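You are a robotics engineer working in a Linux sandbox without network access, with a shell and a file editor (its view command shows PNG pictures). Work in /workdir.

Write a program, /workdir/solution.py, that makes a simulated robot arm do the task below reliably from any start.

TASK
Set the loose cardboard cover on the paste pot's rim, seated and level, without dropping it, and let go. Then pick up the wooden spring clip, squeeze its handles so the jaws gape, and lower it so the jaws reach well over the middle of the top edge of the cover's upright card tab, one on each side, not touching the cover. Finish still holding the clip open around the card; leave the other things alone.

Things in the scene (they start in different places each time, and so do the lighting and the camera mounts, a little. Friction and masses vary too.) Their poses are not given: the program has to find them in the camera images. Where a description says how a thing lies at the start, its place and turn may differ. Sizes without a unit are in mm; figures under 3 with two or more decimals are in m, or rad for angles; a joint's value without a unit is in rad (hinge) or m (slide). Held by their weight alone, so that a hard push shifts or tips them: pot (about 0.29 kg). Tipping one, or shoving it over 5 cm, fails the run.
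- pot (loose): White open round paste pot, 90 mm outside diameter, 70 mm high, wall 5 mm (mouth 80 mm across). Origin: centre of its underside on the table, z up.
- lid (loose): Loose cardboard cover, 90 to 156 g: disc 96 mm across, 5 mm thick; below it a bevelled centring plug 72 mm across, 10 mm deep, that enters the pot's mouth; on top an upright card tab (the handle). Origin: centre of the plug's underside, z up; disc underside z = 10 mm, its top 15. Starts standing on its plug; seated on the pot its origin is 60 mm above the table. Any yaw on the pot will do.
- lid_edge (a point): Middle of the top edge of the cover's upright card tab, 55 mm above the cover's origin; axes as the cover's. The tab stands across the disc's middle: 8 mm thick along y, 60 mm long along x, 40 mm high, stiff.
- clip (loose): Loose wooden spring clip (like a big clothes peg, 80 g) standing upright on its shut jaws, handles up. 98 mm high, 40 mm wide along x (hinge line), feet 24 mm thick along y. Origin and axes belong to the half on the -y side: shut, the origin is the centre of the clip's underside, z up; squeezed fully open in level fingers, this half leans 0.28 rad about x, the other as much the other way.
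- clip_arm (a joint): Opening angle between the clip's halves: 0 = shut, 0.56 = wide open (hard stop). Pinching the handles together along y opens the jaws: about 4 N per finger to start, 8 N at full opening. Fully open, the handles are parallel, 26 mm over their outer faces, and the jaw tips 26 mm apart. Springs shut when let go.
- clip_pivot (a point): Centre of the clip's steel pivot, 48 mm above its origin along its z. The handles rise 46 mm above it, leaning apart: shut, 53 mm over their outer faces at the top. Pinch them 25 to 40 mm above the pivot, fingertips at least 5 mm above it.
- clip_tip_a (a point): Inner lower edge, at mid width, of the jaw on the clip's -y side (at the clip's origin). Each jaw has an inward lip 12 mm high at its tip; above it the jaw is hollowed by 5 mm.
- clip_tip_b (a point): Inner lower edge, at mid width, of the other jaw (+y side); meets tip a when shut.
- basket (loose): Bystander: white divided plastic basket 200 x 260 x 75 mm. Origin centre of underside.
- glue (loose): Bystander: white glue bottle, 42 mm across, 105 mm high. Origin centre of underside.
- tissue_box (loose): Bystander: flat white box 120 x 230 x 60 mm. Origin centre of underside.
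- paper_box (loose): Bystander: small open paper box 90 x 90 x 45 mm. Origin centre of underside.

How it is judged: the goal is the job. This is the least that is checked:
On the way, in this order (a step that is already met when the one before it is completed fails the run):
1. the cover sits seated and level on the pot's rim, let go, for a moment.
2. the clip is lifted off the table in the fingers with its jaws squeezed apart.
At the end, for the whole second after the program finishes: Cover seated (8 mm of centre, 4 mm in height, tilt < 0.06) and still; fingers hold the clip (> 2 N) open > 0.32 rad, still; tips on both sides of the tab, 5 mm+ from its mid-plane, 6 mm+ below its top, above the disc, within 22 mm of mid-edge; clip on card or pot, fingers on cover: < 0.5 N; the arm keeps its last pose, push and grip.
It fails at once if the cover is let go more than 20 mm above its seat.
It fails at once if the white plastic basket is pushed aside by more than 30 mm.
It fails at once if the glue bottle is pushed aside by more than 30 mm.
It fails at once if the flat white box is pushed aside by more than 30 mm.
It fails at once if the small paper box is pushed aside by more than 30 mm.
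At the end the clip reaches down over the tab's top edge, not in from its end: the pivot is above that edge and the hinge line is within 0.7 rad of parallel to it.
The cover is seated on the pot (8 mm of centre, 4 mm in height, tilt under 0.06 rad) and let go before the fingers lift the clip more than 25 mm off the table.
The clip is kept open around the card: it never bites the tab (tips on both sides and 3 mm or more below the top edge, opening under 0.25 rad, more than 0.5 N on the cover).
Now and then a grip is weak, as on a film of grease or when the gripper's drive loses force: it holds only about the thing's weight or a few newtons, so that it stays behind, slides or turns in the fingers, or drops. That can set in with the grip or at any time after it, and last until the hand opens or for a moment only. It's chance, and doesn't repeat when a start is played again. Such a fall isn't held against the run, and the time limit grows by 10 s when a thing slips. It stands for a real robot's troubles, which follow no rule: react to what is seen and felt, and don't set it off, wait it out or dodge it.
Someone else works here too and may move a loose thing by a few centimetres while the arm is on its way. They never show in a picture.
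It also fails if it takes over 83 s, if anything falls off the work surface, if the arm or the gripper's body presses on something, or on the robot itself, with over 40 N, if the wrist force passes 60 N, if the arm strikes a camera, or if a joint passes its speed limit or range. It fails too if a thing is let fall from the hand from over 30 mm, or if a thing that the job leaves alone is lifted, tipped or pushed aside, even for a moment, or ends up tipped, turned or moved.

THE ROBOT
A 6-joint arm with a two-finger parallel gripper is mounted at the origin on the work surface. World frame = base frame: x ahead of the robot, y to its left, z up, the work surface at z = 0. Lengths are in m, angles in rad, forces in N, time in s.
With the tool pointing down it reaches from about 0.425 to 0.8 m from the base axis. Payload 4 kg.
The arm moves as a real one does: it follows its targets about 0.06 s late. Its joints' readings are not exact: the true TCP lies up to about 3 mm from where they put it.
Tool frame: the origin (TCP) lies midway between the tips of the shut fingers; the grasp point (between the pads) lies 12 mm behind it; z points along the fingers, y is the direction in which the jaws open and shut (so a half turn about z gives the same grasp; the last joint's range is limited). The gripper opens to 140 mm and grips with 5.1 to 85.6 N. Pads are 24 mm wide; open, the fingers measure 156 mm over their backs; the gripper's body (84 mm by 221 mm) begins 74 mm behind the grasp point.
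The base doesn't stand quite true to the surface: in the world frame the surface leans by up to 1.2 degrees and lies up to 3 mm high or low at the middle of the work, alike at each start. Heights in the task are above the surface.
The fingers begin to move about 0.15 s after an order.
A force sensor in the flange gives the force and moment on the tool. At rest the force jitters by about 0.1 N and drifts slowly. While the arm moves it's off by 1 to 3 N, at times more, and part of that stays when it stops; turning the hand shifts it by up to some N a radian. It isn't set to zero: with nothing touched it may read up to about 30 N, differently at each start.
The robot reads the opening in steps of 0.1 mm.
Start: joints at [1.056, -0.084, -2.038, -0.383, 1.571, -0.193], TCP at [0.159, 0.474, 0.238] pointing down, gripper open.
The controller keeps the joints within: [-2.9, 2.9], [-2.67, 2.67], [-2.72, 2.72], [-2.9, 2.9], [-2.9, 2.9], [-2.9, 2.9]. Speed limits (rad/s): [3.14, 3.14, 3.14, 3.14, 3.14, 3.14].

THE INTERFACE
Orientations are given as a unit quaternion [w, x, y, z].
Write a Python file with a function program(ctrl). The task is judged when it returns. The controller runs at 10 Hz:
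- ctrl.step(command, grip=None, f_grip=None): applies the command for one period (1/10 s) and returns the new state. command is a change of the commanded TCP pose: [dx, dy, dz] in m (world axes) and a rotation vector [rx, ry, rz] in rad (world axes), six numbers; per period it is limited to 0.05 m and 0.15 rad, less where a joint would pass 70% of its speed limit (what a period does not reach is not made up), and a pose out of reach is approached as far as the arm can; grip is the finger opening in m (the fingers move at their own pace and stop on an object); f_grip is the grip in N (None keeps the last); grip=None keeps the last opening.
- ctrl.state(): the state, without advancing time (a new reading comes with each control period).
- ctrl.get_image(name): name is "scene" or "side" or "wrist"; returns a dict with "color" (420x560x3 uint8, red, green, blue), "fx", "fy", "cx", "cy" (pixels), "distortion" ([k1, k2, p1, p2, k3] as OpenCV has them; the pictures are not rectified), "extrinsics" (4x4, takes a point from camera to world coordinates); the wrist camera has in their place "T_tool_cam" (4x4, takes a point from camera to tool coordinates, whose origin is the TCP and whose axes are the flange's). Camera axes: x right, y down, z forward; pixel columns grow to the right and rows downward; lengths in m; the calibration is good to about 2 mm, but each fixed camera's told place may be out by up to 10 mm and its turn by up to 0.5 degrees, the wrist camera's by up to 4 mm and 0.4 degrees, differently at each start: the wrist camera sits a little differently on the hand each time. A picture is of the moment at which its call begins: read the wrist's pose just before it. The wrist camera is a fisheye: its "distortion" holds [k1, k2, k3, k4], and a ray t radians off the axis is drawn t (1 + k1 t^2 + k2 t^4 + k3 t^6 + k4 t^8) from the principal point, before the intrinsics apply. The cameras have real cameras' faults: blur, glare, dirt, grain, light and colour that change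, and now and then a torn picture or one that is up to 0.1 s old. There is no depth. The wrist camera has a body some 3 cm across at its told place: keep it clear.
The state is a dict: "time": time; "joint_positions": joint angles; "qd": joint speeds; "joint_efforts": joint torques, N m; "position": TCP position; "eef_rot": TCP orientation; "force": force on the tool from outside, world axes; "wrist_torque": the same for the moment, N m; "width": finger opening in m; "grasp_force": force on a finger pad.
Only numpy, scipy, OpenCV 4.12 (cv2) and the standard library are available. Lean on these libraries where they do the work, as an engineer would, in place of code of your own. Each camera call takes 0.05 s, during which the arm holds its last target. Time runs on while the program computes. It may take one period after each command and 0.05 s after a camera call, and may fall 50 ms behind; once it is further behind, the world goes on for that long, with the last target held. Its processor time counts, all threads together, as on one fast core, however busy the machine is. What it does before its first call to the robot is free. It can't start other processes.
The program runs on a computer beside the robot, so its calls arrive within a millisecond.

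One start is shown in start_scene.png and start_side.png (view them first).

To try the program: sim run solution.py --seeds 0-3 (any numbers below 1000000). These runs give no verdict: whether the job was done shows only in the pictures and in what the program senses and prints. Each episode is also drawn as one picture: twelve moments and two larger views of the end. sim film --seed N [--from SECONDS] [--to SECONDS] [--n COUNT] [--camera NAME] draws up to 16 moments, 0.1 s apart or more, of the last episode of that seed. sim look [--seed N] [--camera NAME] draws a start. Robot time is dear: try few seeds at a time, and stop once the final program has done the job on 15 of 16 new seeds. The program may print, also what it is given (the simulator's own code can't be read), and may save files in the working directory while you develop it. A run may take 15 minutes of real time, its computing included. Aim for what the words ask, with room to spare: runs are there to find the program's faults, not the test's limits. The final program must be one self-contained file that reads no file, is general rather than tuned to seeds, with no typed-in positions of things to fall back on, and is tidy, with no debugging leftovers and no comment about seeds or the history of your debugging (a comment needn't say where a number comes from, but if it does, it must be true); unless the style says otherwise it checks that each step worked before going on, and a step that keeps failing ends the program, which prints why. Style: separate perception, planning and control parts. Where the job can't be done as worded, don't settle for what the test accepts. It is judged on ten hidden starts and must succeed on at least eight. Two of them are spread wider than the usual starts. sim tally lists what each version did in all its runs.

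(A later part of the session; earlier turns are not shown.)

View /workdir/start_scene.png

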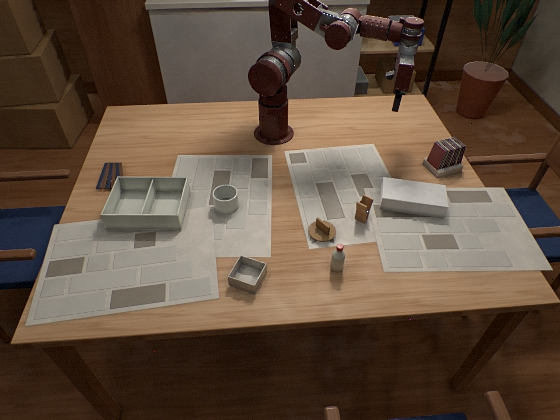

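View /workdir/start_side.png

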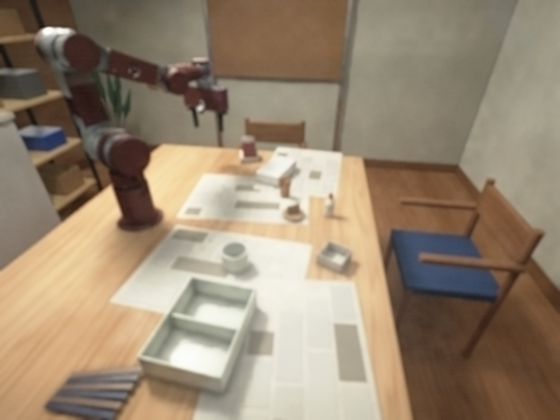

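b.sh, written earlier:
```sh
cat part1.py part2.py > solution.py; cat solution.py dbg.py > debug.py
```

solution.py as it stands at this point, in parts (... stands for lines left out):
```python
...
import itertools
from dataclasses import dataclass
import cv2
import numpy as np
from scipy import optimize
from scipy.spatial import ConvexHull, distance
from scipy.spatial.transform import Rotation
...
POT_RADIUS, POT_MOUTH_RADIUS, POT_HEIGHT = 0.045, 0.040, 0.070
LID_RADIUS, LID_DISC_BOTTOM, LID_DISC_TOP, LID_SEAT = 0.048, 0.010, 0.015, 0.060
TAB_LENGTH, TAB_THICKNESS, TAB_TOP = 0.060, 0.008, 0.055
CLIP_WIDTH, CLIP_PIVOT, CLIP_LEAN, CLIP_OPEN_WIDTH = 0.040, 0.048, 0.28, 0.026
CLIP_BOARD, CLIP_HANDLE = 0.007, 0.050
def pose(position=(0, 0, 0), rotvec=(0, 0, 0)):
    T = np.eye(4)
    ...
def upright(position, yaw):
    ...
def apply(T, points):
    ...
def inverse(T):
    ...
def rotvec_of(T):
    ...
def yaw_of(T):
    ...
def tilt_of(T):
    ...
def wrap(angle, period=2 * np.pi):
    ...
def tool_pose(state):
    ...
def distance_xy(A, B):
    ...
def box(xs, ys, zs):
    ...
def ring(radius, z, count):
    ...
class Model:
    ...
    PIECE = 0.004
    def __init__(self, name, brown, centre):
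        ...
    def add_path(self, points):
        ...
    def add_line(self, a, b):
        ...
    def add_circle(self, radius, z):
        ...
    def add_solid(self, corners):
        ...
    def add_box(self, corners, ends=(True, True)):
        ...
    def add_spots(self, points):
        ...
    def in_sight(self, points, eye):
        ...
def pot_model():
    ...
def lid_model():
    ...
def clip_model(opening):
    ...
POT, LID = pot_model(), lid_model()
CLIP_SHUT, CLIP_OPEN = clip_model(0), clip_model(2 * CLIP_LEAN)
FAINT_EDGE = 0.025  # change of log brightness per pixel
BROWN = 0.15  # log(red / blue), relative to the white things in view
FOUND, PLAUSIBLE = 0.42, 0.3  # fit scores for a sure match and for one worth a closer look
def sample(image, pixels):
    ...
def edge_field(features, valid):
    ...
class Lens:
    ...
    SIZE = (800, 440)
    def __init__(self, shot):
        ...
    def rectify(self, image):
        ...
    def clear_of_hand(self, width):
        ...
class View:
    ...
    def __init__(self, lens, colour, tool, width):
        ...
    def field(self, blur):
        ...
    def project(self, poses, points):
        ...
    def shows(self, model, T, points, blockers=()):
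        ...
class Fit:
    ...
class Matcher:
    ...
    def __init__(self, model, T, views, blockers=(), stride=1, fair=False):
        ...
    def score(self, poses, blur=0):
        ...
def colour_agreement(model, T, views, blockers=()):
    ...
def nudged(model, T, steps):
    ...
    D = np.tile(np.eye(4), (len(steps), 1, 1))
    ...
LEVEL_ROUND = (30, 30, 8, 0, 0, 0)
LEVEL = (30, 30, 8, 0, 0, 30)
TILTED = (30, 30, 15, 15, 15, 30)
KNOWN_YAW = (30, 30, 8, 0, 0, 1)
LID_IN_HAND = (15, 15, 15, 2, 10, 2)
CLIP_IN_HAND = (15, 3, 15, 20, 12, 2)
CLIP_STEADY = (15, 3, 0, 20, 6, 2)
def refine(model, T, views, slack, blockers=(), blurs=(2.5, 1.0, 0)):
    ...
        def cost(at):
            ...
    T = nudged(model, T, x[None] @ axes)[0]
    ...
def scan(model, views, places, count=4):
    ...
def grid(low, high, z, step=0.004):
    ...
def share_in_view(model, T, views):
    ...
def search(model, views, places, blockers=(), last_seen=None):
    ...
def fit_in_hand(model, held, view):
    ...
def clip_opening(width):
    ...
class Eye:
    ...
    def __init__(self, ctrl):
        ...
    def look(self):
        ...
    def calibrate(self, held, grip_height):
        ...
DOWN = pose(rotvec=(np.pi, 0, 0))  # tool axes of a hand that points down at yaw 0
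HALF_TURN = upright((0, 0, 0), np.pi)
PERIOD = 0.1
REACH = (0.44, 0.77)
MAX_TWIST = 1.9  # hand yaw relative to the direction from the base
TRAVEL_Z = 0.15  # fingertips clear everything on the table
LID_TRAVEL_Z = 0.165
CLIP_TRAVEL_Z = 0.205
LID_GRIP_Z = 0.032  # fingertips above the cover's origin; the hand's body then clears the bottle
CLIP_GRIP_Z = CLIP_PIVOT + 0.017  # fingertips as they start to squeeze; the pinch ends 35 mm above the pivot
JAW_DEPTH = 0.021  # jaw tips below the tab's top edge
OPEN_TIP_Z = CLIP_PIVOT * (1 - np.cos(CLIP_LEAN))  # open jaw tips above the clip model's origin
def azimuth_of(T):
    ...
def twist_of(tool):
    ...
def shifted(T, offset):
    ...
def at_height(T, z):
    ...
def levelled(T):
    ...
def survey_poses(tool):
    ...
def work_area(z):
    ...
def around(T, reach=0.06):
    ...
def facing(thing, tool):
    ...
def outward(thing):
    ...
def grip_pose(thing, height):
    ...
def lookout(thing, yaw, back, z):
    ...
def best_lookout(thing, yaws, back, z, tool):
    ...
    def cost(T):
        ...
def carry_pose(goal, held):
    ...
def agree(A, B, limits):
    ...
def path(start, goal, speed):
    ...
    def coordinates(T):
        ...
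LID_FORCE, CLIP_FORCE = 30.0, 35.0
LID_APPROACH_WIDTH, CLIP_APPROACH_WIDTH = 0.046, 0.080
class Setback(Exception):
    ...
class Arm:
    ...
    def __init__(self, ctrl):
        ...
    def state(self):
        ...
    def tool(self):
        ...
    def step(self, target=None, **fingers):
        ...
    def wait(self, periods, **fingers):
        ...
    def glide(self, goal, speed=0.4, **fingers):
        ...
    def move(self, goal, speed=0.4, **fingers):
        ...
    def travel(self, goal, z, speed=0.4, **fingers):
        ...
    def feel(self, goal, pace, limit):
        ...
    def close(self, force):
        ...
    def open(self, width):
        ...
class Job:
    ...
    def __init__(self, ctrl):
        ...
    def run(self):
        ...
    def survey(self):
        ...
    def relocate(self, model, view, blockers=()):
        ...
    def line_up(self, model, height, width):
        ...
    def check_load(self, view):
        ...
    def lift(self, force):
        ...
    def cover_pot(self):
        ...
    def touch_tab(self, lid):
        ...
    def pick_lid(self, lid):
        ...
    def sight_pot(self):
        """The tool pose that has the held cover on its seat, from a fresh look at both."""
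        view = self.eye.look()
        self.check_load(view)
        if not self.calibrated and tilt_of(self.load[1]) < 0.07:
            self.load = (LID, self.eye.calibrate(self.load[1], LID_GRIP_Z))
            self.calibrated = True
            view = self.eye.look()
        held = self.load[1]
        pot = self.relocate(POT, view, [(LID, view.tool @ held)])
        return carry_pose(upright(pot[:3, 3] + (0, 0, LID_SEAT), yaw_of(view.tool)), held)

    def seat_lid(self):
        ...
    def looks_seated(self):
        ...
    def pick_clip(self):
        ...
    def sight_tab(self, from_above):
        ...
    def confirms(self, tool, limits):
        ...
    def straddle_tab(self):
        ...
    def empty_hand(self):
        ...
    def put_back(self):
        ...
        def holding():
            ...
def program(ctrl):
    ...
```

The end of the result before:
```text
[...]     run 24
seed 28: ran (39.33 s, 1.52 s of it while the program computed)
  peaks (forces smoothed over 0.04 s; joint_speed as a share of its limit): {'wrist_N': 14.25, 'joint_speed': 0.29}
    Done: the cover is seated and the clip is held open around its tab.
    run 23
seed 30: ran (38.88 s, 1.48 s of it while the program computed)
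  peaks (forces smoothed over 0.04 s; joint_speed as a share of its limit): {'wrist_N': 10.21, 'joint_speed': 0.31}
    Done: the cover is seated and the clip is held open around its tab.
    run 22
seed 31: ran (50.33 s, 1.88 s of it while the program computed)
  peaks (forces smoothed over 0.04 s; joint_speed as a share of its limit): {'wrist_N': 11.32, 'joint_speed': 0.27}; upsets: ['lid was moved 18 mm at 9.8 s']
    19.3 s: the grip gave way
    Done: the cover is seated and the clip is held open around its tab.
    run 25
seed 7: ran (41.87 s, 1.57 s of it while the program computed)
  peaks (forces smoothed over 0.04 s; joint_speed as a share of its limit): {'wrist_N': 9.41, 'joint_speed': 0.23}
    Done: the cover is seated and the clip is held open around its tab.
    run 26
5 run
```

```bash
cd /workdir; cat > inj.py <<'E'
_st=Arm.step; FS=dict(n=0,done=False,left=0,weak=False)
def _step(self,target=None,**f):
    s=self.state; w=s['width']; z=s['position'][2]; lid=self.watched and w<.012; clip=self.watched and w>.02
    if not FS['done']:
        hit={'A':lid and z>.16,'B':lid and self.watched[1]==0 and z<.125,'C':clip and z>.2,'D':clip and z>.2,'E':clip and FS.get('hi') and z<.195}[FAULT]
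        if clip and z>.2:FS['hi']=True
        FS['n']+=bool(hit)
        if FS['n']>=(8 if FAULT in 'ACD' else 1):
            FS['done']=True; log('INJECT',FAULT,s['position'])
            if FAULT in 'ABD': f['grip']=w+(.006 if lid else .035); FS['left']=3; self.ctrl.step(np.zeros(6),**f); [self.ctrl.step(np.zeros(6)) for _ in range(3 if lid else 5)]; self.ctrl.step(np.zeros(6),grip=0); [self.ctrl.step(np.zeros(6)) for _ in range(2 if lid else 5)]; f.pop('grip')
            else: f['f_grip']=5.1
    return _st(self,target,**f)
Arm.step=_step
E
i=40; for F in A B C D E; do (cat debug.py; echo "FAULT='$F'"; cat inj.py) > inj_$F.py; echo "## $F"; sim run inj_$F.py --seeds $i | grep -v -e printed -e '^1 run'; i=$((i+1)); done
```

```text
## A
seed 40: ran (60.71 s, 2.26 s of it while the program computed)
  peaks (forces smoothed over 0.04 s; joint_speed as a share of its limit): {'wrist_N': 9.41, 'joint_speed': 0.43}
    19.7 s: the grip gave way
    Done: the cover is seated and the clip is held open around its tab.
    run 27
seed 40 drawn, picture: /workdir/pics/film_43_40.png
## B
seed 41: ran (48.68 s, 2.02 s of it while the program computed)
  peaks (forces smoothed over 0.04 s; joint_speed as a share of its limit): {'wrist_N': 16.2, 'joint_speed': 0.33}; upsets: ['lid was moved 15 mm at 3.2 s']
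    22.0 s: the grip gave way
    Done: the cover is seated and the clip is held open around its tab.
    run 28
seed 41 drawn, picture: /workdir/pics/film_44_41.png
## C
seed 42: ran (54.36 s, 1.51 s of it while the program computed)
  peaks (forces smoothed over 0.04 s; joint_speed as a share of its limit): {'wrist_N': 8.97, 'joint_speed': 0.39}
    36.0 s: the grip gave way
    Done: the cover is seated and the clip is held open around its tab.
    run 29
seed 42 drawn, picture: /workdir/pics/film_45_42.png
## D
seed 43: ran (80.9 s, 3.6 s of it while the program computed)
  peaks (forces smoothed over 0.04 s; joint_speed as a share of its limit): {'wrist_N': 10.9, 'joint_speed': 0.42}
    36.2 s: the grip gave way
    48.3 s: the clip isn't standing upright where it should be
    55.5 s: can't see the clip standing upright anywhere
    63.7 s: the clip isn't standing upright where it should be
    71.4 s: can't see the clip standing upright anywhere
    79.6 s: the clip isn't standing upright where it should be
    Giving up, because it keeps failing: the clip isn't standing upright where it should be
    run 30
seed 43 drawn, picture: /workdir/pics/film_46_43.png
## E
seed 44: ran (55.74 s, 1.64 s of it while the program computed)
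  peaks (forces smoothed over 0.04 s; joint_speed as a share of its limit): {'wrist_N': 6.99, 'joint_speed': 0.42}
    36.6 s: the grip gave way
    Done: the cover is seated and the clip is held open around its tab.
    run 31
seed 44 drawn, picture: /workdir/pics/film_47_44.png
```

```bash
cd /workdir; for k in 27 28 29 30 31; do echo == $k; grep -A14 INJECT logs/r$k.txt; done; sim film --seed 43 --from 34.6 --to 37.6 --n 12 --camera wrist;  sim film --seed 44 --from 36 --to 44 --n 12 --camera side
```

View /workdir/pics/film_46_43.png

```text
== 27
18.9 INJECT A [ 0.5295 -0.1662  0.1649]
19.7 >>> 19.7 s: the grip gave way
27.4 search lid v10 0.86 [ 496.7 -175.5   -5.3] [95.1  0.   0. ]
27.7 search lid v10 0.18 [386.7 472.2  60.1] [44.3  0.   0. ]
30.5 search lid v11 1.17 [ 501.4 -178.7   -8. ] [95.1  0.   0. ]
31.7 search lid v12 1.07 [ 500.9 -178.8   -8.6] [-83.8   0.    0. ]
33.7 feel False [-0.1  0.3 -0.1] z 30.3 w 46.0
35.0 fit_in_hand lid v13 1.21 [  0.4   3.7 -38.3] [ 0.1 -0.1  0.1]
37.5 fit_in_hand lid v14 1.05 [  1.5   3.7 -37.6] [ 0.1 -1.1  0.1]
37.7 search pot v15 0.90 [617.9 -63.6  -5.2] [0. 0. 0.]
39.5 fit_in_hand lid v16 1.11 [  0.1   0.4 -31.8] [-0.2  0.3  0.4]
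41.0 feel True [ 1.5 -0.1 10.6] z 89.4 w 7.8
42.6 refine lid v18 1.01 [617.9 -61.6  55. ] [-70.5   0.5  -0.3]
46.4 search shut v19 0.98 [528.4 150.8  -1.6] [100.   0.   0.]
47.4 search shut v20 1.00 [528.7 150.4  -2.8] [99.8  0.   0. ]
== 28
21.2 INJECT B [ 0.5917 -0.1283  0.115 ]
22.0 >>> 22.0 s: the grip gave way
30.0 search lid v12 0.29 [ 595.2 -129.7   -2.6] [145.6   0.    0. ]
30.3 search lid v12 0.94 [ 595.  -130.3   57.4] [134.6   0.    0. ]
32.6 search lid v13 1.12 [ 596.  -130.2   54.7] [135.6   0.    0. ]
33.5 search lid v14 1.09 [ 596.3 -130.2   54.7] [-44.6   0.    0. ]
34.6 refine lid v16 1.14 [ 595.3 -130.4   54.5] [-44.2   1.2  -1.3]
36.6 search shut v17 0.91 [513.3 172.2  -1.2] [128.8   0.    0. ]
37.5 search shut v18 0.89 [513.2 172.3  -2.8] [-51.3   0.    0. ]
39.4 feel False [-0.1  0.  -0.2] z 63.2 w 80.0
39.5 refine shut v19 0.87 [513.3 171.9  -2.8] [-51.1   0.    0. ]
41.5 fit_in_hand open v20 0.80 [  0.1  -1.3 -71. ] [ 0.1  0.1 -1.3]
44.4 fit_in_hand open v21 0.75 [ -0.   -1.4 -70.9] [-0.   0.1 -1.7]
44.5 search lid v21 1.19 [ 595.5 -130.2   53.8] [-44.   0.   0.]
45.5 fit_in_hand open v22 0.78 [  0.3  -1.  -71. ] [ 0.2 -0.1 -1.3]
== 29
36.0 INJECT C [ 0.4373 -0.2094  0.205 ]
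36.0 >>> 36.0 s: the grip gave way
36.4 fit_in_hand open v16 0.84 [  0.6  -1.2 -70.9] [ 0.9 -0.8 -1.1]
38.7 feel True [ 1.1 -0.5  1.8] z 66.6 w 30.4
40.5 search shut v17 0.93 [ 434.2 -218.9   -2.3] [-102.5    0.     0. ]
41.4 search shut v18 0.89 [ 434.  -218.8   -2.6] [-102.4    0.     0. ]
43.2 feel False [-0.1  0.3 -0.2] z 62.6 w 80.0
43.4 refine shut v19 0.91 [ 434.1 -218.1   -3.4] [-102.3    0.     0. ]
45.5 fit_in_hand open v20 0.88 [  0.6  -1.2 -71. ] [ 0.8 -0.3 -0.8]
50.0 fit_in_hand open v21 0.78 [  0.9  -0.5 -71. ] [ 0.3 -0.9 -0.3]
50.1 search lid v21 1.02 [495.2 -67.2  55.3] [52.6  0.   0. ]
51.2 fit_in_hand open v22 0.76 [  1.6  -0.3 -70.9] [-0.1 -1.4 -0.1]
51.3 refine lid v22 0.77 [494.6 -67.3  55.2] [52.7  0.   0. ]
52.7 feel False [ 0.   0.1 -0.1] z 158.3 w 25.4
52.8 fit_in_hand open v23 0.76 [  1.1  -0.4 -71. ] [-0.3 -1.1 -0.1]
== 30
34.9 INJECT D [0.4512 0.0905 0.2054]
36.2 >>> 36.2 s: the grip gave way
45.0 search shut v19 0.32 [791.6 167.5   0.1] [62.7  0.   0. ]
48.3 search shut v20 0.28 [802.8 178.4   0.4] [134.1   0.    0. ]
48.3 >>> 48.3 s: the clip isn't standing upright where it should be
55.5 search shut v24 0.22 [429.7  19.9  -0.2] [89.7  0.   0. ]
55.5 >>> 55.5 s: can't see the clip standing upright anywhere
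61.1 search shut v28 0.32 [791.7 167.9   0.2] [63.3  0.   0. ]
63.7 search shut v29 0.27 [802.8 178.4   0.3] [134.8   0.    0. ]
63.7 >>> 63.7 s: the clip isn't standing upright where it should be
71.4 search shut v33 0.21 [429.5  20.7  -0.6] [89.4  0.   0. ]
71.4 >>> 71.4 s: can't see the clip standing upright anywhere
77.0 search shut v37 0.33 [795.5 167.7  -0.1] [71.5  0.   0. ]
79.6 search shut v38 0.27 [802.2 178.7  -0. ] [135.4   0.    0. ]
79.6 >>> 79.6 s: the clip isn't standing upright where it should be
== 31
36.5 INJECT E [0.5316 0.0785 0.194 ]
36.6 >>> 36.6 s: the grip gave way
39.1 fit_in_hand open v17 0.69 [ -0.9  -2.6 -70.9] [ 1.6  0.5 -2.1]
41.4 feel True [1.2 0.5 1.8] z 67.2 w 30.5
43.2 search shut v18 0.85 [390.9 308.3  -1.4] [-35.5   0.    0. ]
44.1 search shut v19 0.86 [391.1 308.1  -1.6] [-35.2   0.    0. ]
46.0 feel False [-0.  -0.1 -0.2] z 63.3 w 80.0
46.1 refine shut v20 0.88 [391.  307.9  -2.5] [-35.2   0.    0. ]
48.2 fit_in_hand open v21 0.82 [ -0.7  -1.3 -70.9] [ 0.4  0.9 -1.1]
51.5 fit_in_hand open v22 0.84 [ -0.2  -1.1 -70.9] [ 0.6 -0.3 -1.3]
51.5 search lid v22 1.02 [538.   80.2  54.9] [22.1  0.   0. ]
52.6 fit_in_hand open v23 0.82 [ -0.1  -0.8 -70.9] [ 0.4 -0.4 -1.1]
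52.6 refine lid v23 1.04 [537.5  80.3  55. ] [22.  0.  0.]
54.0 feel False [ 0.   0.1 -0.1] z 157.9 w 25.4
54.2 fit_in_hand open v24 0.83 [ -0.4  -0.7 -70.9] [ 0.4 -0.2 -1.1]
picture: /workdir/pics/part_1_43.png
picture: /workdir/pics/part_2_44.png
```

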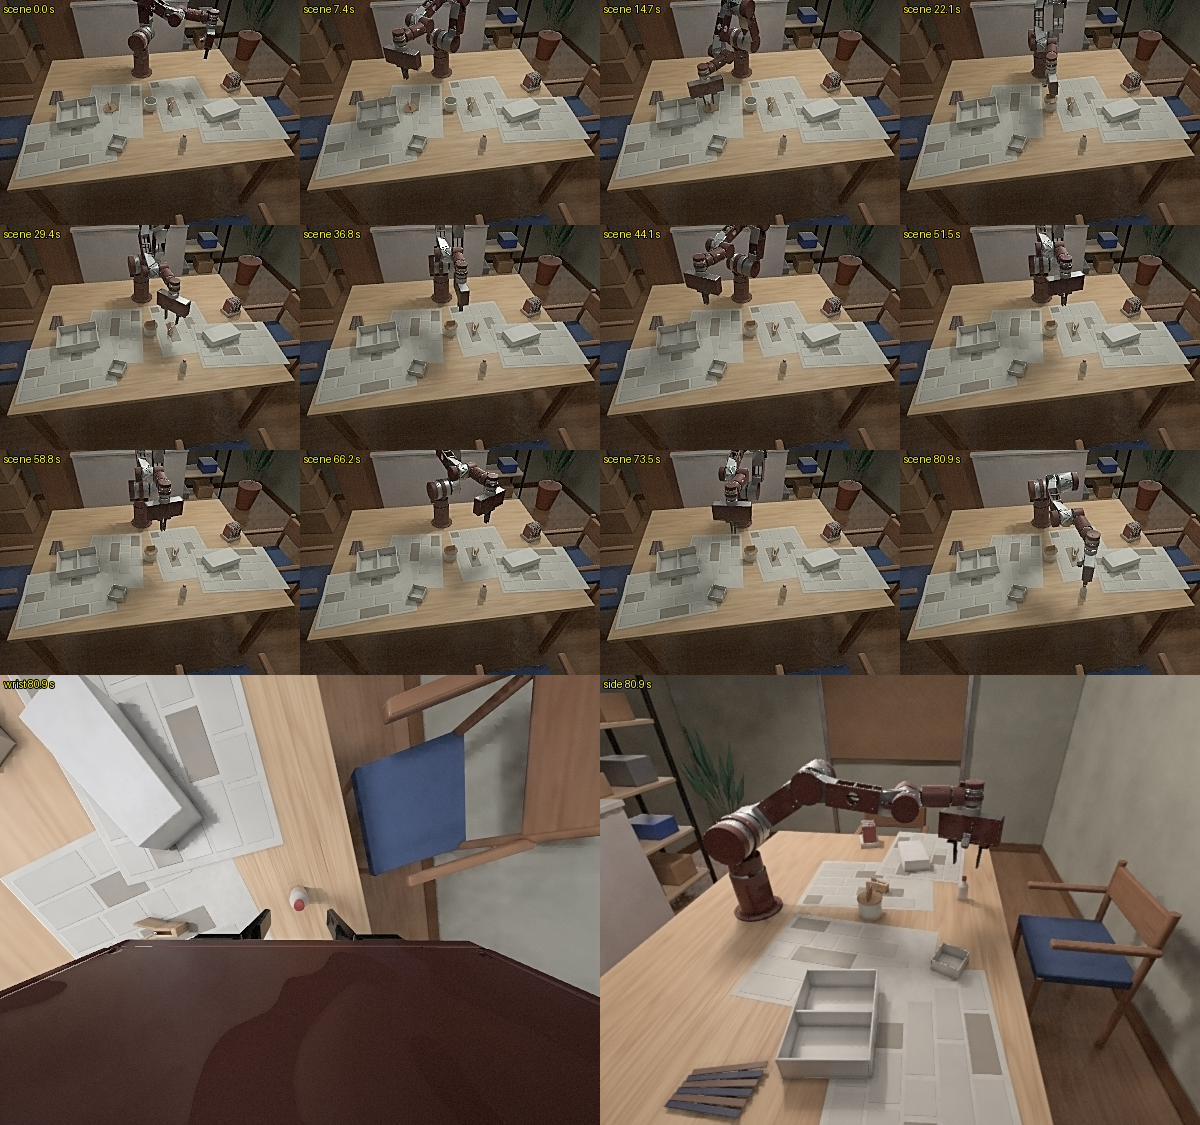

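```bash
cd /workdir; sed -n 1,560p solution.py; python3 -m pyflakes solution.py 2>&1 | head; awk 'length>116' solution.py
```

```text
"""Seat the cardboard cover on the paste pot, then hold the spring clip open around the cover's tab.

Perception: edge models of the three things are fitted to pictures from the wrist camera.
Planning:   fitted poses become tool poses for looking, gripping and setting down.
Control:    smooth moves, force-guarded descents, and a task sequence that checks every step.

Poses are 4x4 matrices, lengths are in m.
"""
import itertools
from dataclasses import dataclass

import cv2
import numpy as np
from scipy import optimize
from scipy.spatial import ConvexHull, distance
from scipy.spatial.transform import Rotation

cv2.setNumThreads(1)

# ======================================================================================
# Geometry
# ======================================================================================

POT_RADIUS, POT_MOUTH_RADIUS, POT_HEIGHT = 0.045, 0.040, 0.070
LID_RADIUS, LID_DISC_BOTTOM, LID_DISC_TOP, LID_SEAT = 0.048, 0.010, 0.015, 0.060
TAB_LENGTH, TAB_THICKNESS, TAB_TOP = 0.060, 0.008, 0.055
CLIP_WIDTH, CLIP_PIVOT, CLIP_LEAN, CLIP_OPEN_WIDTH = 0.040, 0.048, 0.28, 0.026
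CLIP_BOARD, CLIP_HANDLE = 0.007, 0.050


def pose(position=(0, 0, 0), rotvec=(0, 0, 0)):
    T = np.eye(4)
    T[:3, :3] = Rotation.from_rotvec(rotvec).as_matrix()
    T[:3, 3] = position
    return T


def upright(position, yaw):
    return pose(position, (0, 0, yaw))


def apply(T, points):
    return np.asarray(points) @ T[:3, :3].T + T[:3, 3]


def inverse(T):
    return np.linalg.inv(T)


def rotvec_of(T):
    return Rotation.from_matrix(T[:3, :3]).as_rotvec()


def yaw_of(T):
    return np.arctan2(T[1, 0], T[0, 0])


def tilt_of(T):
    """Angle between a frame's z axis and the vertical, whether it points up or down."""
    return np.arccos(min(abs(T[2, 2]), 1.0))


def wrap(angle, period=2 * np.pi):
    return (angle + period / 2) % period - period / 2


def tool_pose(state):
    return pose(state["position"], Rotation.from_quat(state["eef_rot"], scalar_first=True).as_rotvec())


def distance_xy(A, B):
    return np.linalg.norm(A[:2, 3] - B[:2, 3])


# ======================================================================================
# Perception
# ======================================================================================

def box(xs, ys, zs):
    return np.array(list(itertools.product(xs, ys, zs)))


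def ring(radius, z, count):
    a = np.linspace(0, 2 * np.pi, count, endpoint=False)
    return np.column_stack([radius * np.cos(a), radius * np.sin(a), np.full(count, z)])


class Model:
    """A thing as short edge pieces, convex solids that hide them, and spots of known colour."""

    PIECE = 0.004

    def __init__(self, name, brown, centre):
        self.name = name
        self.brown = brown
        self.centre = np.array(centre)
        self.starts, self.ends, self.spots = (np.empty((0, 3)) for _ in range(3))
        self.planes, self.first_planes = np.empty((0, 4)), []

    def add_path(self, points):
        self.starts = np.vstack([self.starts, points[:-1]])
        self.ends = np.vstack([self.ends, points[1:]])

    def add_line(self, a, b):
        self.add_path(np.linspace(a, b, int(np.ceil(np.linalg.norm(b - a) / self.PIECE)) + 1))

    def add_circle(self, radius, z):
        points = ring(radius, z, int(2 * np.pi * radius / self.PIECE))
        self.add_path(np.vstack([points, points[:1]]))

    def add_solid(self, corners):
        self.first_planes.append(len(self.planes))
        self.planes = np.vstack([self.planes, np.unique(ConvexHull(corners).equations.round(6), axis=0)])

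    def add_box(self, corners, ends=(True, True)):
        """`ends` says whether the outlines of the box's lower and upper faces are real edges."""
        self.add_solid(corners)
        for i, j in itertools.combinations(range(8), 2):
            if i ^ j == 1 or (i ^ j in (2, 4) and ends[i & 1]):
                self.add_line(corners[i], corners[j])

    def add_spots(self, points):
        self.spots = np.vstack([self.spots, points])

    def in_sight(self, points, eye):
        """Which points (model frame) no solid hides from the eye."""
        rays = eye - points
        rays /= np.linalg.norm(rays, axis=1, keepdims=True)
        height = self.planes[:, :3] @ points.T + self.planes[:, 3:] + 0.0003
        slope = self.planes[:, :3] @ rays.T
        inward = slope < -1e-9
        crossing = -height / np.where(inward, slope, slope.clip(1e-9))
        enter = np.maximum.reduceat(np.where(inward, crossing, 0), self.first_planes).clip(0)
        leave = np.minimum.reduceat(np.where(inward, np.inf, crossing), self.first_planes)
        return np.all(leave <= enter, axis=0)


def pot_model():
    m = Model("pot", brown=False, centre=(0, 0, POT_HEIGHT))
    hoops = [ring(r, z, 12) for r in (POT_MOUTH_RADIUS + 0.0015, POT_RADIUS) for z in (0, POT_HEIGHT)]
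    for i in range(12):
        m.add_solid(np.vstack([hoop[[i - 1, i]] for hoop in hoops]))
    m.add_circle(POT_RADIUS, POT_HEIGHT)
    m.add_circle(POT_MOUTH_RADIUS, POT_HEIGHT)
    m.add_circle(POT_RADIUS, 0)
    m.add_circle(POT_MOUTH_RADIUS, 0.011)  # where the dark corner between wall and floor begins
    m.add_spots(np.vstack([ring(r, POT_HEIGHT, 10) for r in (0.02, 0.036)]))
    return m


def lid_model():
    m = Model("cover", brown=True, centre=(0, 0, LID_DISC_TOP))
    m.add_solid(np.vstack([ring(LID_RADIUS, z, 32) for z in (LID_DISC_BOTTOM, LID_DISC_TOP)]))
    m.add_circle(LID_RADIUS, LID_DISC_TOP)
    m.add_circle(LID_RADIUS, LID_DISC_BOTTOM)
    m.add_box(box((-TAB_LENGTH / 2, TAB_LENGTH / 2), (-TAB_THICKNESS / 2, TAB_THICKNESS / 2),
                  (LID_DISC_TOP, TAB_TOP)))
    m.add_spots(np.vstack([ring(r, LID_DISC_TOP, 12) for r in (0.025, 0.04)]))
    return m


def clip_model(opening):
    """The clip in a frame midway between its halves, with the origin 48 mm below the pivot."""
    m = Model("clip", brown=True, centre=(0, 0, CLIP_PIVOT + 0.025))
    across = np.array([-1, 1]) * (CLIP_WIDTH - 0.001) / 2  # its outline looks a little narrower than it is
    outer = CLIP_OPEN_WIDTH / 2
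    for turn in (0, np.pi):
        hinge = upright((0, 0, CLIP_PIVOT), turn)
        jaw = hinge @ pose(rotvec=(opening / 2, 0, 0))
        handle = jaw @ pose(rotvec=(-CLIP_LEAN, 0, 0))
        m.add_box(apply(jaw, box(across, (0.005, 0.012), (-CLIP_PIVOT, 0))), ends=(True, False))
        m.add_box(apply(jaw, box(across, (0, 0.005), (-CLIP_PIVOT, 0.012 - CLIP_PIVOT))))
        m.add_box(apply(handle, box(across, (outer - CLIP_BOARD, outer), (0, CLIP_HANDLE))),
                  ends=(False, True))
        m.add_spots(apply(handle, box((-0.012, 0, 0.012), (outer - CLIP_BOARD, outer),
                                      (0.025, 0.038, 0.047))))
        m.add_spots(apply(jaw, box(across, (0.0085,), (-0.04, -0.03, -0.02))))
    pin = box((-0.023, 0.023), (-0.004, 0.004), (CLIP_PIVOT - 0.002, CLIP_PIVOT))
    m.add_box(pin, ends=(False, True))
    return m


POT, LID = pot_model(), lid_model()
CLIP_SHUT, CLIP_OPEN = clip_model(0), clip_model(2 * CLIP_LEAN)


FAINT_EDGE = 0.025  # change of log brightness per pixel
BROWN = 0.15  # log(red / blue), relative to the white things in view
FOUND, PLAUSIBLE = 0.42, 0.3  # fit scores for a sure match and for one worth a closer look


def sample(image, pixels):
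    """Bilinear look-up at a 2-D array of (u, v) pairs; zero outside the image."""
    return cv2.remap(image, pixels, None, cv2.INTER_LINEAR)


def edge_field(features, valid):
    """Contrast-normalised edge strength as a vector at twice the gradient's angle."""
    smooth = cv2.GaussianBlur(features, None, 0.8)
    gx = cv2.Sobel(smooth, cv2.CV_32F, 1, 0, scale=1 / 8)
    gy = cv2.Sobel(smooth, cv2.CV_32F, 0, 1, scale=1 / 8)
    xx, yy, xy = (p[..., 0] + p[..., 1] for p in (gx * gx, gy * gy, gx * gy))
    energy = (xx + yy) * valid
    gain = valid / (0.5 * energy + 0.5 * cv2.GaussianBlur(energy, None, 3) + FAINT_EDGE ** 2)
    return cv2.merge([(xx - yy) * gain, 2 * xy * gain])


class Lens:
    """Redraws the wrist fisheye's pictures as those of a pinhole camera."""

    SIZE = (800, 440)

    def __init__(self, shot):
        fisheye = np.array([[shot["fx"], 0, shot["cx"]], [0, shot["fy"], shot["cy"]], [0, 0, 1]])
        self.K = np.array([[shot["fx"], 0, 400], [0, shot["fx"], 320], [0, 0, 1]])
        self.maps = cv2.fisheye.initUndistortRectifyMap(
            fisheye, np.asarray(shot["distortion"], float), np.eye(3), self.K, self.SIZE, cv2.CV_32FC1)
        self.covered = cv2.erode(self.rectify(np.ones(shot["color"].shape[:2], np.uint8)), np.ones((9, 9)))
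        self.mount = np.array(shot["T_tool_cam"])

    def rectify(self, image):
        return cv2.remap(image, *self.maps, cv2.INTER_LINEAR)

    def clear_of_hand(self, width):
        """Mask of the pixels that neither the fingers nor the gripper's body can cover."""
        parts = [box((-0.03, 0.018), (-0.15, 0.15), (-0.086, -0.09))]
        for side in (-1, 1):
            tip = box((-0.015, 0.015), side * (width / 2 + np.array([-0.004, 0.012])), (0.002,))
            root = box((-0.018, 0.018), side * (width / 2 + np.array([-0.004, 0.022])), (-0.086,))
            parts.append(np.vstack([tip, root]))
        mask = self.covered.copy()
        for corners in parts:
            rays = apply(inverse(self.mount), corners) @ self.K.T
            cv2.fillConvexPoly(mask, cv2.convexHull((rays[:, :2] / rays[:, 2:]).astype(np.int32)), 0)
        return mask.astype(np.float32)


class View:
    """One wrist picture with its camera pose, as log brightness and brownness."""

    def __init__(self, lens, colour, tool, width):
        self.tool = tool
        self.camera = tool @ lens.mount
        self.projection = lens.K @ inverse(self.camera)[:3]
        self.valid = lens.clear_of_hand(width)
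        rgb = lens.rectify(colour.astype(np.float32))
        seen = self.valid[::8, ::8] > 0
        red, green, blue = cv2.split(cv2.log(rgb + 0.15 * float(np.median(rgb[::8, ::8][seen])) + 1))
        warmth = red - blue
        self.brownness = warmth - float(np.percentile(warmth[::8, ::8][seen], 15))
        self.features = cv2.merge([(red + 2 * green + blue) / 4, 1.5 * self.brownness])
        self.fields = {}

    def field(self, blur):
        if blur not in self.fields:
            self.fields[blur] = (cv2.GaussianBlur(self.field(0), None, blur) if blur
                                 else edge_field(self.features, self.valid))
        return self.fields[blur]

    def project(self, poses, points):
        """Pixels, indexed [pose, point], of model points under each of several poses."""
        rows = (self.projection @ poses).transpose(1, 0, 2).astype(np.float32)
        u, v, depth = rows @ np.vstack([points.T, np.ones(len(points))]).astype(np.float32)
        depth = np.maximum(depth, 0.01)
        return cv2.merge([u / depth, v / depth])

    def shows(self, model, T, points, blockers=()):
        """Which model points this picture shows; `blockers` are (model, pose) of other things."""
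        shown = sample(self.valid, self.project(T[None], points))[0] > 0.99
        for other, where in ((model, T), *blockers):
            back = inverse(where)
            shown &= other.in_sight(apply(back @ T, points), apply(back, self.camera[:3, 3]))
        return shown


@dataclass
class Fit:
    pose: np.ndarray
    score: float


class Matcher:
    """Scores poses near a given one by how well the model's visible edges lie on picture edges.

    With `fair`, model edges that fall on top of each other in a picture count only once.
    """

    def __init__(self, model, T, views, blockers=(), stride=1, fair=False):
        self.parts, self.length = [], 0.0
        starts, ends = model.starts[::stride], model.ends[::stride]
        middles = (starts + ends) / 2
        for view in views:
            shown = view.shows(model, T, middles, blockers)
            if shown.sum() < 8:
                continue
            along = (view.project(T[None], ends[shown]) - view.project(T[None], starts[shown]))[0]
            length = stride * np.linalg.norm(along, axis=1)
            if fair:
                pixels = view.project(T[None], middles[shown])[0]
                crowd = np.exp(-distance.cdist(pixels, pixels, "sqeuclidean") / 18) @ length
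                length /= np.maximum(crowd / np.sqrt(18 * np.pi), 1)
            normal = 2 * np.arctan2(along[:, 1], along[:, 0]) + np.pi
            weights = length[:, None] * np.column_stack([np.cos(normal), np.sin(normal)])
            self.parts.append((view, middles[shown], weights.ravel().astype(np.float32)))
            self.length += length.sum()

    def score(self, poses, blur=0):
        total = np.zeros(len(poses))
        for view, points, weights in self.parts:
            total += sample(view.field(blur), view.project(poses, points)).reshape(len(poses), -1) @ weights
        return total / max(self.length, 100.0)


def colour_agreement(model, T, views, blockers=()):
    """Share of the model's visible spots that have its colour."""
    agree = []
    for view in views:
        brownness = sample(view.brownness, view.project(T[None], model.spots))[0]
        agree.extend(((brownness > BROWN) == model.brown)[view.shows(model, T, model.spots, blockers)])
    return np.mean(agree) if agree else 0.0


def nudged(model, T, steps):
    """Poses after shifts and turns about the model's centre; a unit is 1 mm or 1/40 rad."""
    D = np.tile(np.eye(4), (len(steps), 1, 1))
    D[:, :3, :3] = Rotation.from_rotvec(steps[:, 3:] / 40).as_matrix()
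    D[:, :3, 3] = steps[:, :3] / 1000 + model.centre - D[:, :3, :3] @ model.centre
    return T @ D


# How far, in the units of `nudged`, each of x, y, z, roll, pitch and yaw may stray in a fit.
LEVEL_ROUND = (30, 30, 8, 0, 0, 0)
LEVEL = (30, 30, 8, 0, 0, 30)
TILTED = (30, 30, 15, 15, 15, 30)
KNOWN_YAW = (30, 30, 8, 0, 0, 1)
LID_IN_HAND = (15, 15, 15, 2, 10, 2)
CLIP_IN_HAND = (15, 3, 15, 20, 12, 2)
CLIP_STEADY = (15, 3, 0, 20, 6, 2)


def refine(model, T, views, slack, blockers=(), blurs=(2.5, 1.0, 0)):
    """Fit the model to the views, from blurred to sharp edges, starting at pose T."""
    free = np.flatnonzero(slack)
    stiffness = 0.05 / np.array(slack, float)[free] ** 2
    axes = np.eye(6)[free]
    x = np.zeros(len(free))
    for blur in blurs:
        matcher = Matcher(model, nudged(model, T, x[None] @ axes)[0], views, blockers)
        h = 0.3 + 0.2 * blur
        probes = np.vstack([np.zeros(len(free)), h * np.eye(len(free)), -h * np.eye(len(free))])

        def cost(at):
            steps = at + probes
            costs = 100 * (steps ** 2 @ stiffness - matcher.score(nudged(model, T, steps @ axes), blur))
            ahead, behind = np.split(costs[1:], 2)
            return costs[0], (ahead - behind) / (2 * h)

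        x = optimize.minimize(cost, x, jac=True, method="L-BFGS-B", bounds=[(v - 8, v + 8) for v in x],
                              options={"maxfun": 20, "ftol": 1e-4}).x
    T = nudged(model, T, x[None] @ axes)[0]
    score = Matcher(model, T, views, blockers, fair=True).score(T[None])[0]
    return Fit(T, score * min(1.0, colour_agreement(model, T, views, blockers) / 0.7))


def scan(model, views, places, count=4):
    """The most promising upright poses at any of the places (n x 3), tried tile by tile."""
    yaws = [0.0] if model is POT else np.linspace(0, np.pi, 12, endpoint=False)
    attitudes = [upright((0, 0, 0), yaw) for yaw in yaws]
    votes = cover = 0
    for view in views:
        pixels = view.project(np.eye(4)[None], places + model.centre)
        matching = ((view.brownness > BROWN) == model.brown) * view.valid
        votes = votes + sample(cv2.blur(matching, (25, 25)), pixels)[0]
        cover = cover + sample(view.valid, pixels)[0]
    places = places[(votes > 0.25 * cover) & (cover > 0.5)]
    tiles = np.floor((places[:, :2] - places[:, :2].min(axis=0, initial=1.0)) / 0.09) @ (1, 100)
    found = []
    for tile in np.unique(tiles):
        here = places[tiles == tile]
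        middle = pose(here.mean(axis=0))
        nearest = sorted(views, key=lambda view: distance_xy(view.camera, middle))[:2]
        for attitude in attitudes:
            poses = np.tile(attitude, (len(here), 1, 1))
            poses[:, :3, 3] += here
            scores = Matcher(model, middle @ attitude, nearest, stride=2).score(poses, blur=1.0)
            found.append(Fit(poses[scores.argmax()], scores.max()))
    best = []
    for fit in sorted(found, key=lambda fit: -fit.score):
        if len(best) < count and sum(distance_xy(fit.pose, T) < 0.02 for T in best) < 2:
            best.append(fit.pose)
    return best


def grid(low, high, z, step=0.004):
    xs, ys = np.meshgrid(np.arange(low[0], high[0], step), np.arange(low[1], high[1], step))
    return np.column_stack([xs.ravel(), ys.ravel(), np.full(xs.size, z)])


def share_in_view(model, T, views):
    """The largest share of the thing's edges that one picture has inside its frame and off the hand."""
    return max(sample(view.valid, view.project(T[None], model.starts)).mean() for view in views)


def search(model, views, places, blockers=(), last_seen=None):
    """The best fit of a thing that stands upright at one of the places, or where it was last seen."""
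    best, best_rank = Fit(np.eye(4), 0.0), 0.0
    for T in scan(model, views, places) + ([] if last_seen is None else [last_seen]):
        fit = refine(model, T, views, LEVEL_ROUND if model is POT else LEVEL, blockers, (1.0, 0))
        fit.score *= min(1.0, share_in_view(model, fit.pose, views) / 0.75)
        rank = fit.score * (1.03 if T is last_seen else 1.0)
        if rank > best_rank:
            best, best_rank = fit, rank
    return best


def fit_in_hand(model, held, view):
    """Fit a gripped thing that may have slid or swung since it had the pose `held` in the tool frame.

    The slim clip's depth is hard to see, so it keeps its depth unless another fits clearly better.
    """
    is_lid = model is LID
    slack = LID_IN_HAND if is_lid else CLIP_IN_HAND
    moves = np.array(list(itertools.product(np.arange(-12, 13, 4), [0], np.arange(-28, 9, 4),
                                            [0] if is_lid else [-4, 0, 4], np.arange(-24, 25, 4), [0])), float)
    expected = view.tool @ held
    best = refine(model, expected, [view], slack if is_lid else CLIP_STEADY, blurs=(1.0, 0))
    poses = nudged(model, expected, moves)
    scores = Matcher(model, expected, [view]).score(poses, blur=1.0)
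    rival = max((refine(model, T, [view], slack, blurs=(1.0, 0)) for T in poses[np.argsort(-scores)[:4]]),
                key=lambda fit: fit.score)
    if rival.score > best.score + 0.1:
        best = rival
    return Fit(inverse(view.tool) @ best.pose, best.score)


def clip_opening(width):
    """The clip's opening angle when the fingers on the tops of its handles are `width` apart."""
    return 2 * (CLIP_LEAN - np.clip((width - CLIP_OPEN_WIDTH) / (2 * CLIP_HANDLE), 0, CLIP_LEAN))


class Eye:
    """Takes wrist pictures while the arm stands still."""

    def __init__(self, ctrl):
        self.ctrl = ctrl
        self.lens = Lens(ctrl.get_image("wrist"))

    def look(self):
        """The median of three frames, which is proof against a torn one and has less grain."""
        state = self.ctrl.state()
        a, b, c = (self.ctrl.get_image("wrist")["color"] for _ in range(3))
        colour = np.maximum(np.minimum(a, b), np.minimum(np.maximum(a, b), c))
        return View(self.lens, colour, tool_pose(state), state["width"])

    def calibrate(self, held, grip_height):
        """Correct the camera's told place from a gripped cover, and return the cover's corrected pose.

        The tab lies midway between the fingers and at a known depth, so what is seen otherwise is error.
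        """
        _, y, z = apply(held, LID.centre)
        z -= grip_height - LID.centre[2]
        correction = pose((0, -y, -z if abs(z) < 0.009 else 0))
        self.lens.mount = correction @ self.lens.mount
        return correction @ held


# ======================================================================================
# Planning
# ======================================================================================

DOWN = pose(rotvec=(np.pi, 0, 0))  # tool axes of a hand that points down at yaw 0
HALF_TURN = upright((0, 0, 0), np.pi)
PERIOD = 0.1
REACH = (0.44, 0.77)
MAX_TWIST = 1.9  # hand yaw relative to the direction from the base

TRAVEL_Z = 0.15  # fingertips clear everything on the table
LID_TRAVEL_Z = 0.165
CLIP_TRAVEL_Z = 0.205
LID_GRIP_Z = 0.032  # fingertips above the cover's origin; the hand's body then clears the bottle
CLIP_GRIP_Z = CLIP_PIVOT + 0.017  # fingertips as they start to squeeze; the pinch ends 35 mm above the pivot
JAW_DEPTH = 0.021  # jaw tips below the tab's top edge
OPEN_TIP_Z = CLIP_PIVOT * (1 - np.cos(CLIP_LEAN))  # open jaw tips above the clip model's origin


def azimuth_of(T):
    return np.arctan2(T[1, 3], T[0, 3])


def twist_of(tool):
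    return wrap(yaw_of(tool) - azimuth_of(tool))


def shifted(T, offset):
    return pose(offset) @ T


def at_height(T, z):
    return shifted(T, (0, 0, z - T[2, 3]))


def levelled(T):
    return upright(T[:3, 3], yaw_of(T))


def survey_poses(tool):
    """Four tool poses that cover the work area, beginning at the nearer end."""
    azimuths = np.linspace(0.57, -0.57, 4) * (1 if azimuth_of(tool) > 0 else -1)
    return [upright((0.48 * np.cos(a), 0.48 * np.sin(a), 0.25), a) @ DOWN for a in azimuths]


def work_area(z):
    """Places at height z in the part of the table that the arm can work on."""
    places = grid((0.2, -0.52), (0.82, 0.52), z)
    radius = np.hypot(places[:, 0], places[:, 1])
    return places[(radius > 0.38) & (radius < 0.81) & (np.abs(places[:, 1]) < 1.3 * places[:, 0])]


def around(T, reach=0.06):
    return grid(T[:2, 3] - reach, T[:2, 3] + reach, T[2, 3])


def facing(thing, tool):
    """Of a thing's two equivalent frames, the one whose x axis is nearer to the tool's."""
    return thing if thing[:3, 0] @ tool[:3, 0] >= 0 else thing @ HALF_TURN


def outward(thing):
    """Of a thing's two equivalent frames, the one whose x axis points away from the base."""
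    return facing(thing, upright((0, 0, 0), azimuth_of(thing)))


def grip_pose(thing, height):
    """The tool on a thing's z axis, closing along its y axis."""
    return thing @ pose((0, 0, height)) @ DOWN


def lookout(thing, yaw, back, z):
    """A tool pose short of a thing, so that what the hand carries doesn't hide it."""
    return at_height(upright(thing[:3, 3], yaw) @ pose((-back, 0, 0)) @ DOWN, z)


def best_lookout(thing, yaws, back, z, tool):
    """The lookout that needs the least turning among those within easy reach."""
    def cost(T):
        radius = np.hypot(*T[:2, 3])
        strain = max(REACH[0] - radius, radius - REACH[1], 0) * 100 + max(abs(twist_of(T)) - MAX_TWIST, 0) * 10
        return strain + 0.1 * abs(twist_of(T) - twist_of(tool))
    return min((lookout(thing, yaw, back, z) for yaw in yaws), key=cost)


def carry_pose(goal, held):
    """The tool pose that takes a held thing to `goal`; the hand leans only if the thing clearly does."""
    tool = goal @ inverse(held)
    if tilt_of(tool) < 0.07:
        tool = levelled(tool) @ DOWN
        tool = shifted(tool, goal[:3, 3] - (tool @ held)[:3, 3])
    return tool
```

```bash
cd /workdir; python3 - <<'E'
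s=open('part1.py').read()
s=s.replace('''def wrap(angle, period=2 * np.pi):
    return (angle + period / 2) % period - period / 2''','''def wrap(angle):
    return (angle + np.pi) % (2 * np.pi) - np.pi''')
s=s.replace('''so what is seen otherwise is error.
''','''so what is seen otherwise is error.
        The depth isn't used if the cover has plainly slid or swung.
''').replace("-z if abs(z) < 0.009 else 0","-z if abs(z) < 0.009 and tilt_of(held) < 0.07 else 0")
s=s.replace("        for i, j in itertools.combinations(range(8), 2):\n","        for i, j in itertools.combinations(range(8), 2):  # the bits of an index are its x, y and z side\n")
s=s.replace("clip_model(2 * CLIP_LEAN)\n\n\nFAINT","clip_model(2 * CLIP_LEAN)\n\nFAINT")
open('part1.py','w').write(s)
s=open('part2.py').read()
s=s.replace("if not self.calibrated and tilt_of(self.load[1]) < 0.07:","if not self.calibrated:")
open('part2.py','w').write(s)
E
sh b.sh; sim run solution.py --seeds 100-107 | grep -v -e printed; sim run solution.py --seeds 108-115 | grep -v -e printed
```

```text
seed 100: ran (39.29 s, 0.99 s of it while the program computed)
  peaks (forces smoothed over 0.04 s; joint_speed as a share of its limit): {'wrist_N': 10.72, 'joint_speed': 0.3}
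    Done: the cover is seated and the clip is held open around its tab.
seed 101: ran (41.68 s, 0.97 s of it while the program computed)
  peaks (forces smoothed over 0.04 s; joint_speed as a share of its limit): {'wrist_N': 8.33, 'joint_speed': 0.24}
    Done: the cover is seated and the clip is held open around its tab.
seed 102: ran (51.18 s, 1.08 s of it while the program computed)
  peaks (forces smoothed over 0.04 s; joint_speed as a share of its limit): {'wrist_N': 8.1, 'joint_speed': 0.4}; upsets: ['lid was moved 26 mm at 8.5 s']
    33.3 s: can't make out the clip in the fingers
    41.6 s: can't make out the clip in the fingers
    49.9 s: can't make out the clip in the fingers
    Giving up, because it keeps failing: can't make out the clip in the fingers
seed 103: ran (42.15 s, 0.95 s of it while the program computed)
  peaks (forces smoothed over 0.04 s; joint_speed as a share of its limit): {'wrist_N': 9.33, 'joint_speed': 0.34}; upsets: ['lid was moved 18 mm at 5.0 s']
    Done: the cover is seated and the clip is held open around its tab.
seed 104: ran (40.74 s, 0.94 s of it while the program computed)
  peaks (forces smoothed over 0.04 s; joint_speed as a share of its limit): {'wrist_N': 11.76, 'joint_speed': 0.26}
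    Done: the cover is seated and the clip is held open around its tab.
seed 105: ran (38.75 s, 1.0 s of it while the program computed)
  peaks (forces smoothed over 0.04 s; joint_speed as a share of its limit): {'wrist_N': 10.53, 'joint_speed': 0.28}; upsets: ['lid was moved 29 mm at 8.9 s']
    Done: the cover is seated and the clip is held open around its tab.
seed 106: ran (41.78 s, 0.98 s of it while the program computed)
  peaks (forces smoothed over 0.04 s; joint_speed as a share of its limit): {'wrist_N': 7.97, 'joint_speed': 0.42}
    Done: the cover is seated and the clip is held open around its tab.
seed 107: ran (40.47 s, 0.97 s of it while the program computed)
  peaks (forces smoothed over 0.04 s; joint_speed as a share of its limit): {'wrist_N': 9.57, 'joint_speed': 0.23}
    Done: the cover is seated and the clip is held open around its tab.
seed 100 drawn, picture: /workdir/pics/film_55_100.png
seed 101 drawn, picture: /workdir/pics/film_55_101.png
seed 102 drawn, picture: /workdir/pics/film_55_102.png
seed 103 drawn, picture: /workdir/pics/film_55_103.png
seed 104 drawn, picture: /workdir/pics/film_55_104.png
seed 105 drawn, picture: /workdir/pics/film_55_105.png
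seed 106 drawn, picture: /workdir/pics/film_55_106.png
seed 107 drawn, picture: /workdir/pics/film_55_107.png
8 run
seed 108: ran (42.16 s, 1.01 s of it while the program computed)
  peaks (forces smoothed over 0.04 s; joint_speed as a share of its limit): {'wrist_N': 11.21, 'joint_speed': 0.29}; upsets: ['lid was moved 27 mm at 4.7 s']
    Done: the cover is seated and the clip is held open around its tab.
seed 109: ran (40.14 s, 1.04 s of it while the program computed)
  peaks (forces smoothed over 0.04 s; joint_speed as a share of its limit): {'wrist_N': 9.47, 'joint_speed': 0.43}
    Done: the cover is seated and the clip is held open around its tab.
seed 110: ran (40.88 s, 0.88 s of it while the program computed)
  peaks (forces smoothed over 0.04 s; joint_speed as a share of its limit): {'wrist_N': 9.62, 'joint_speed': 0.35}
    Done: the cover is seated and the clip is held open around its tab.
seed 111: ran (48.24 s, 0.99 s of it while the program computed)
  peaks (forces smoothed over 0.04 s; joint_speed as a share of its limit): {'wrist_N': 11.07, 'joint_speed': 0.3}
    16.2 s: the grip gave way
    Done: the cover is seated and the clip is held open around its tab.
seed 112: ran (41.4 s, 1.0 s of it while the program computed)
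  peaks (forces smoothed over 0.04 s; joint_speed as a share of its limit): {'wrist_N': 11.01, 'joint_speed': 0.25}
    Done: the cover is seated and the clip is held open around its tab.
seed 113: ran (42.88 s, 1.07 s of it while the program computed)
  peaks (forces smoothed over 0.04 s; joint_speed as a share of its limit): {'wrist_N': 11.68, 'joint_speed': 0.37}
    Done: the cover is seated and the clip is held open around its tab.
seed 114: ran (38.86 s, 0.96 s of it while the program computed)
  peaks (forces smoothed over 0.04 s; joint_speed as a share of its limit): {'wrist_N': 11.0, 'joint_speed': 0.41}
    Done: the cover is seated and the clip is held open around its tab.
seed 115: ran (37.49 s, 0.99 s of it while the program computed)
  peaks (forces smoothed over 0.04 s; joint_speed as a share of its limit): {'wrist_N': 8.29, 'joint_speed': 0.42}
    Done: the cover is seated and the clip is held open around its tab.
seed 108 drawn, picture: /workdir/pics/film_63_108.png
seed 109 drawn, picture: /workdir/pics/film_63_109.png
seed 110 drawn, picture: /workdir/pics/film_63_110.png
seed 111 drawn, picture: /workdir/pics/film_63_111.png
seed 112 drawn, picture: /workdir/pics/film_63_112.png
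seed 113 drawn, picture: /workdir/pics/film_63_113.png
seed 114 drawn, picture: /workdir/pics/film_63_114.png
seed 115 drawn, picture: /workdir/pics/film_63_115.png
8 run
```

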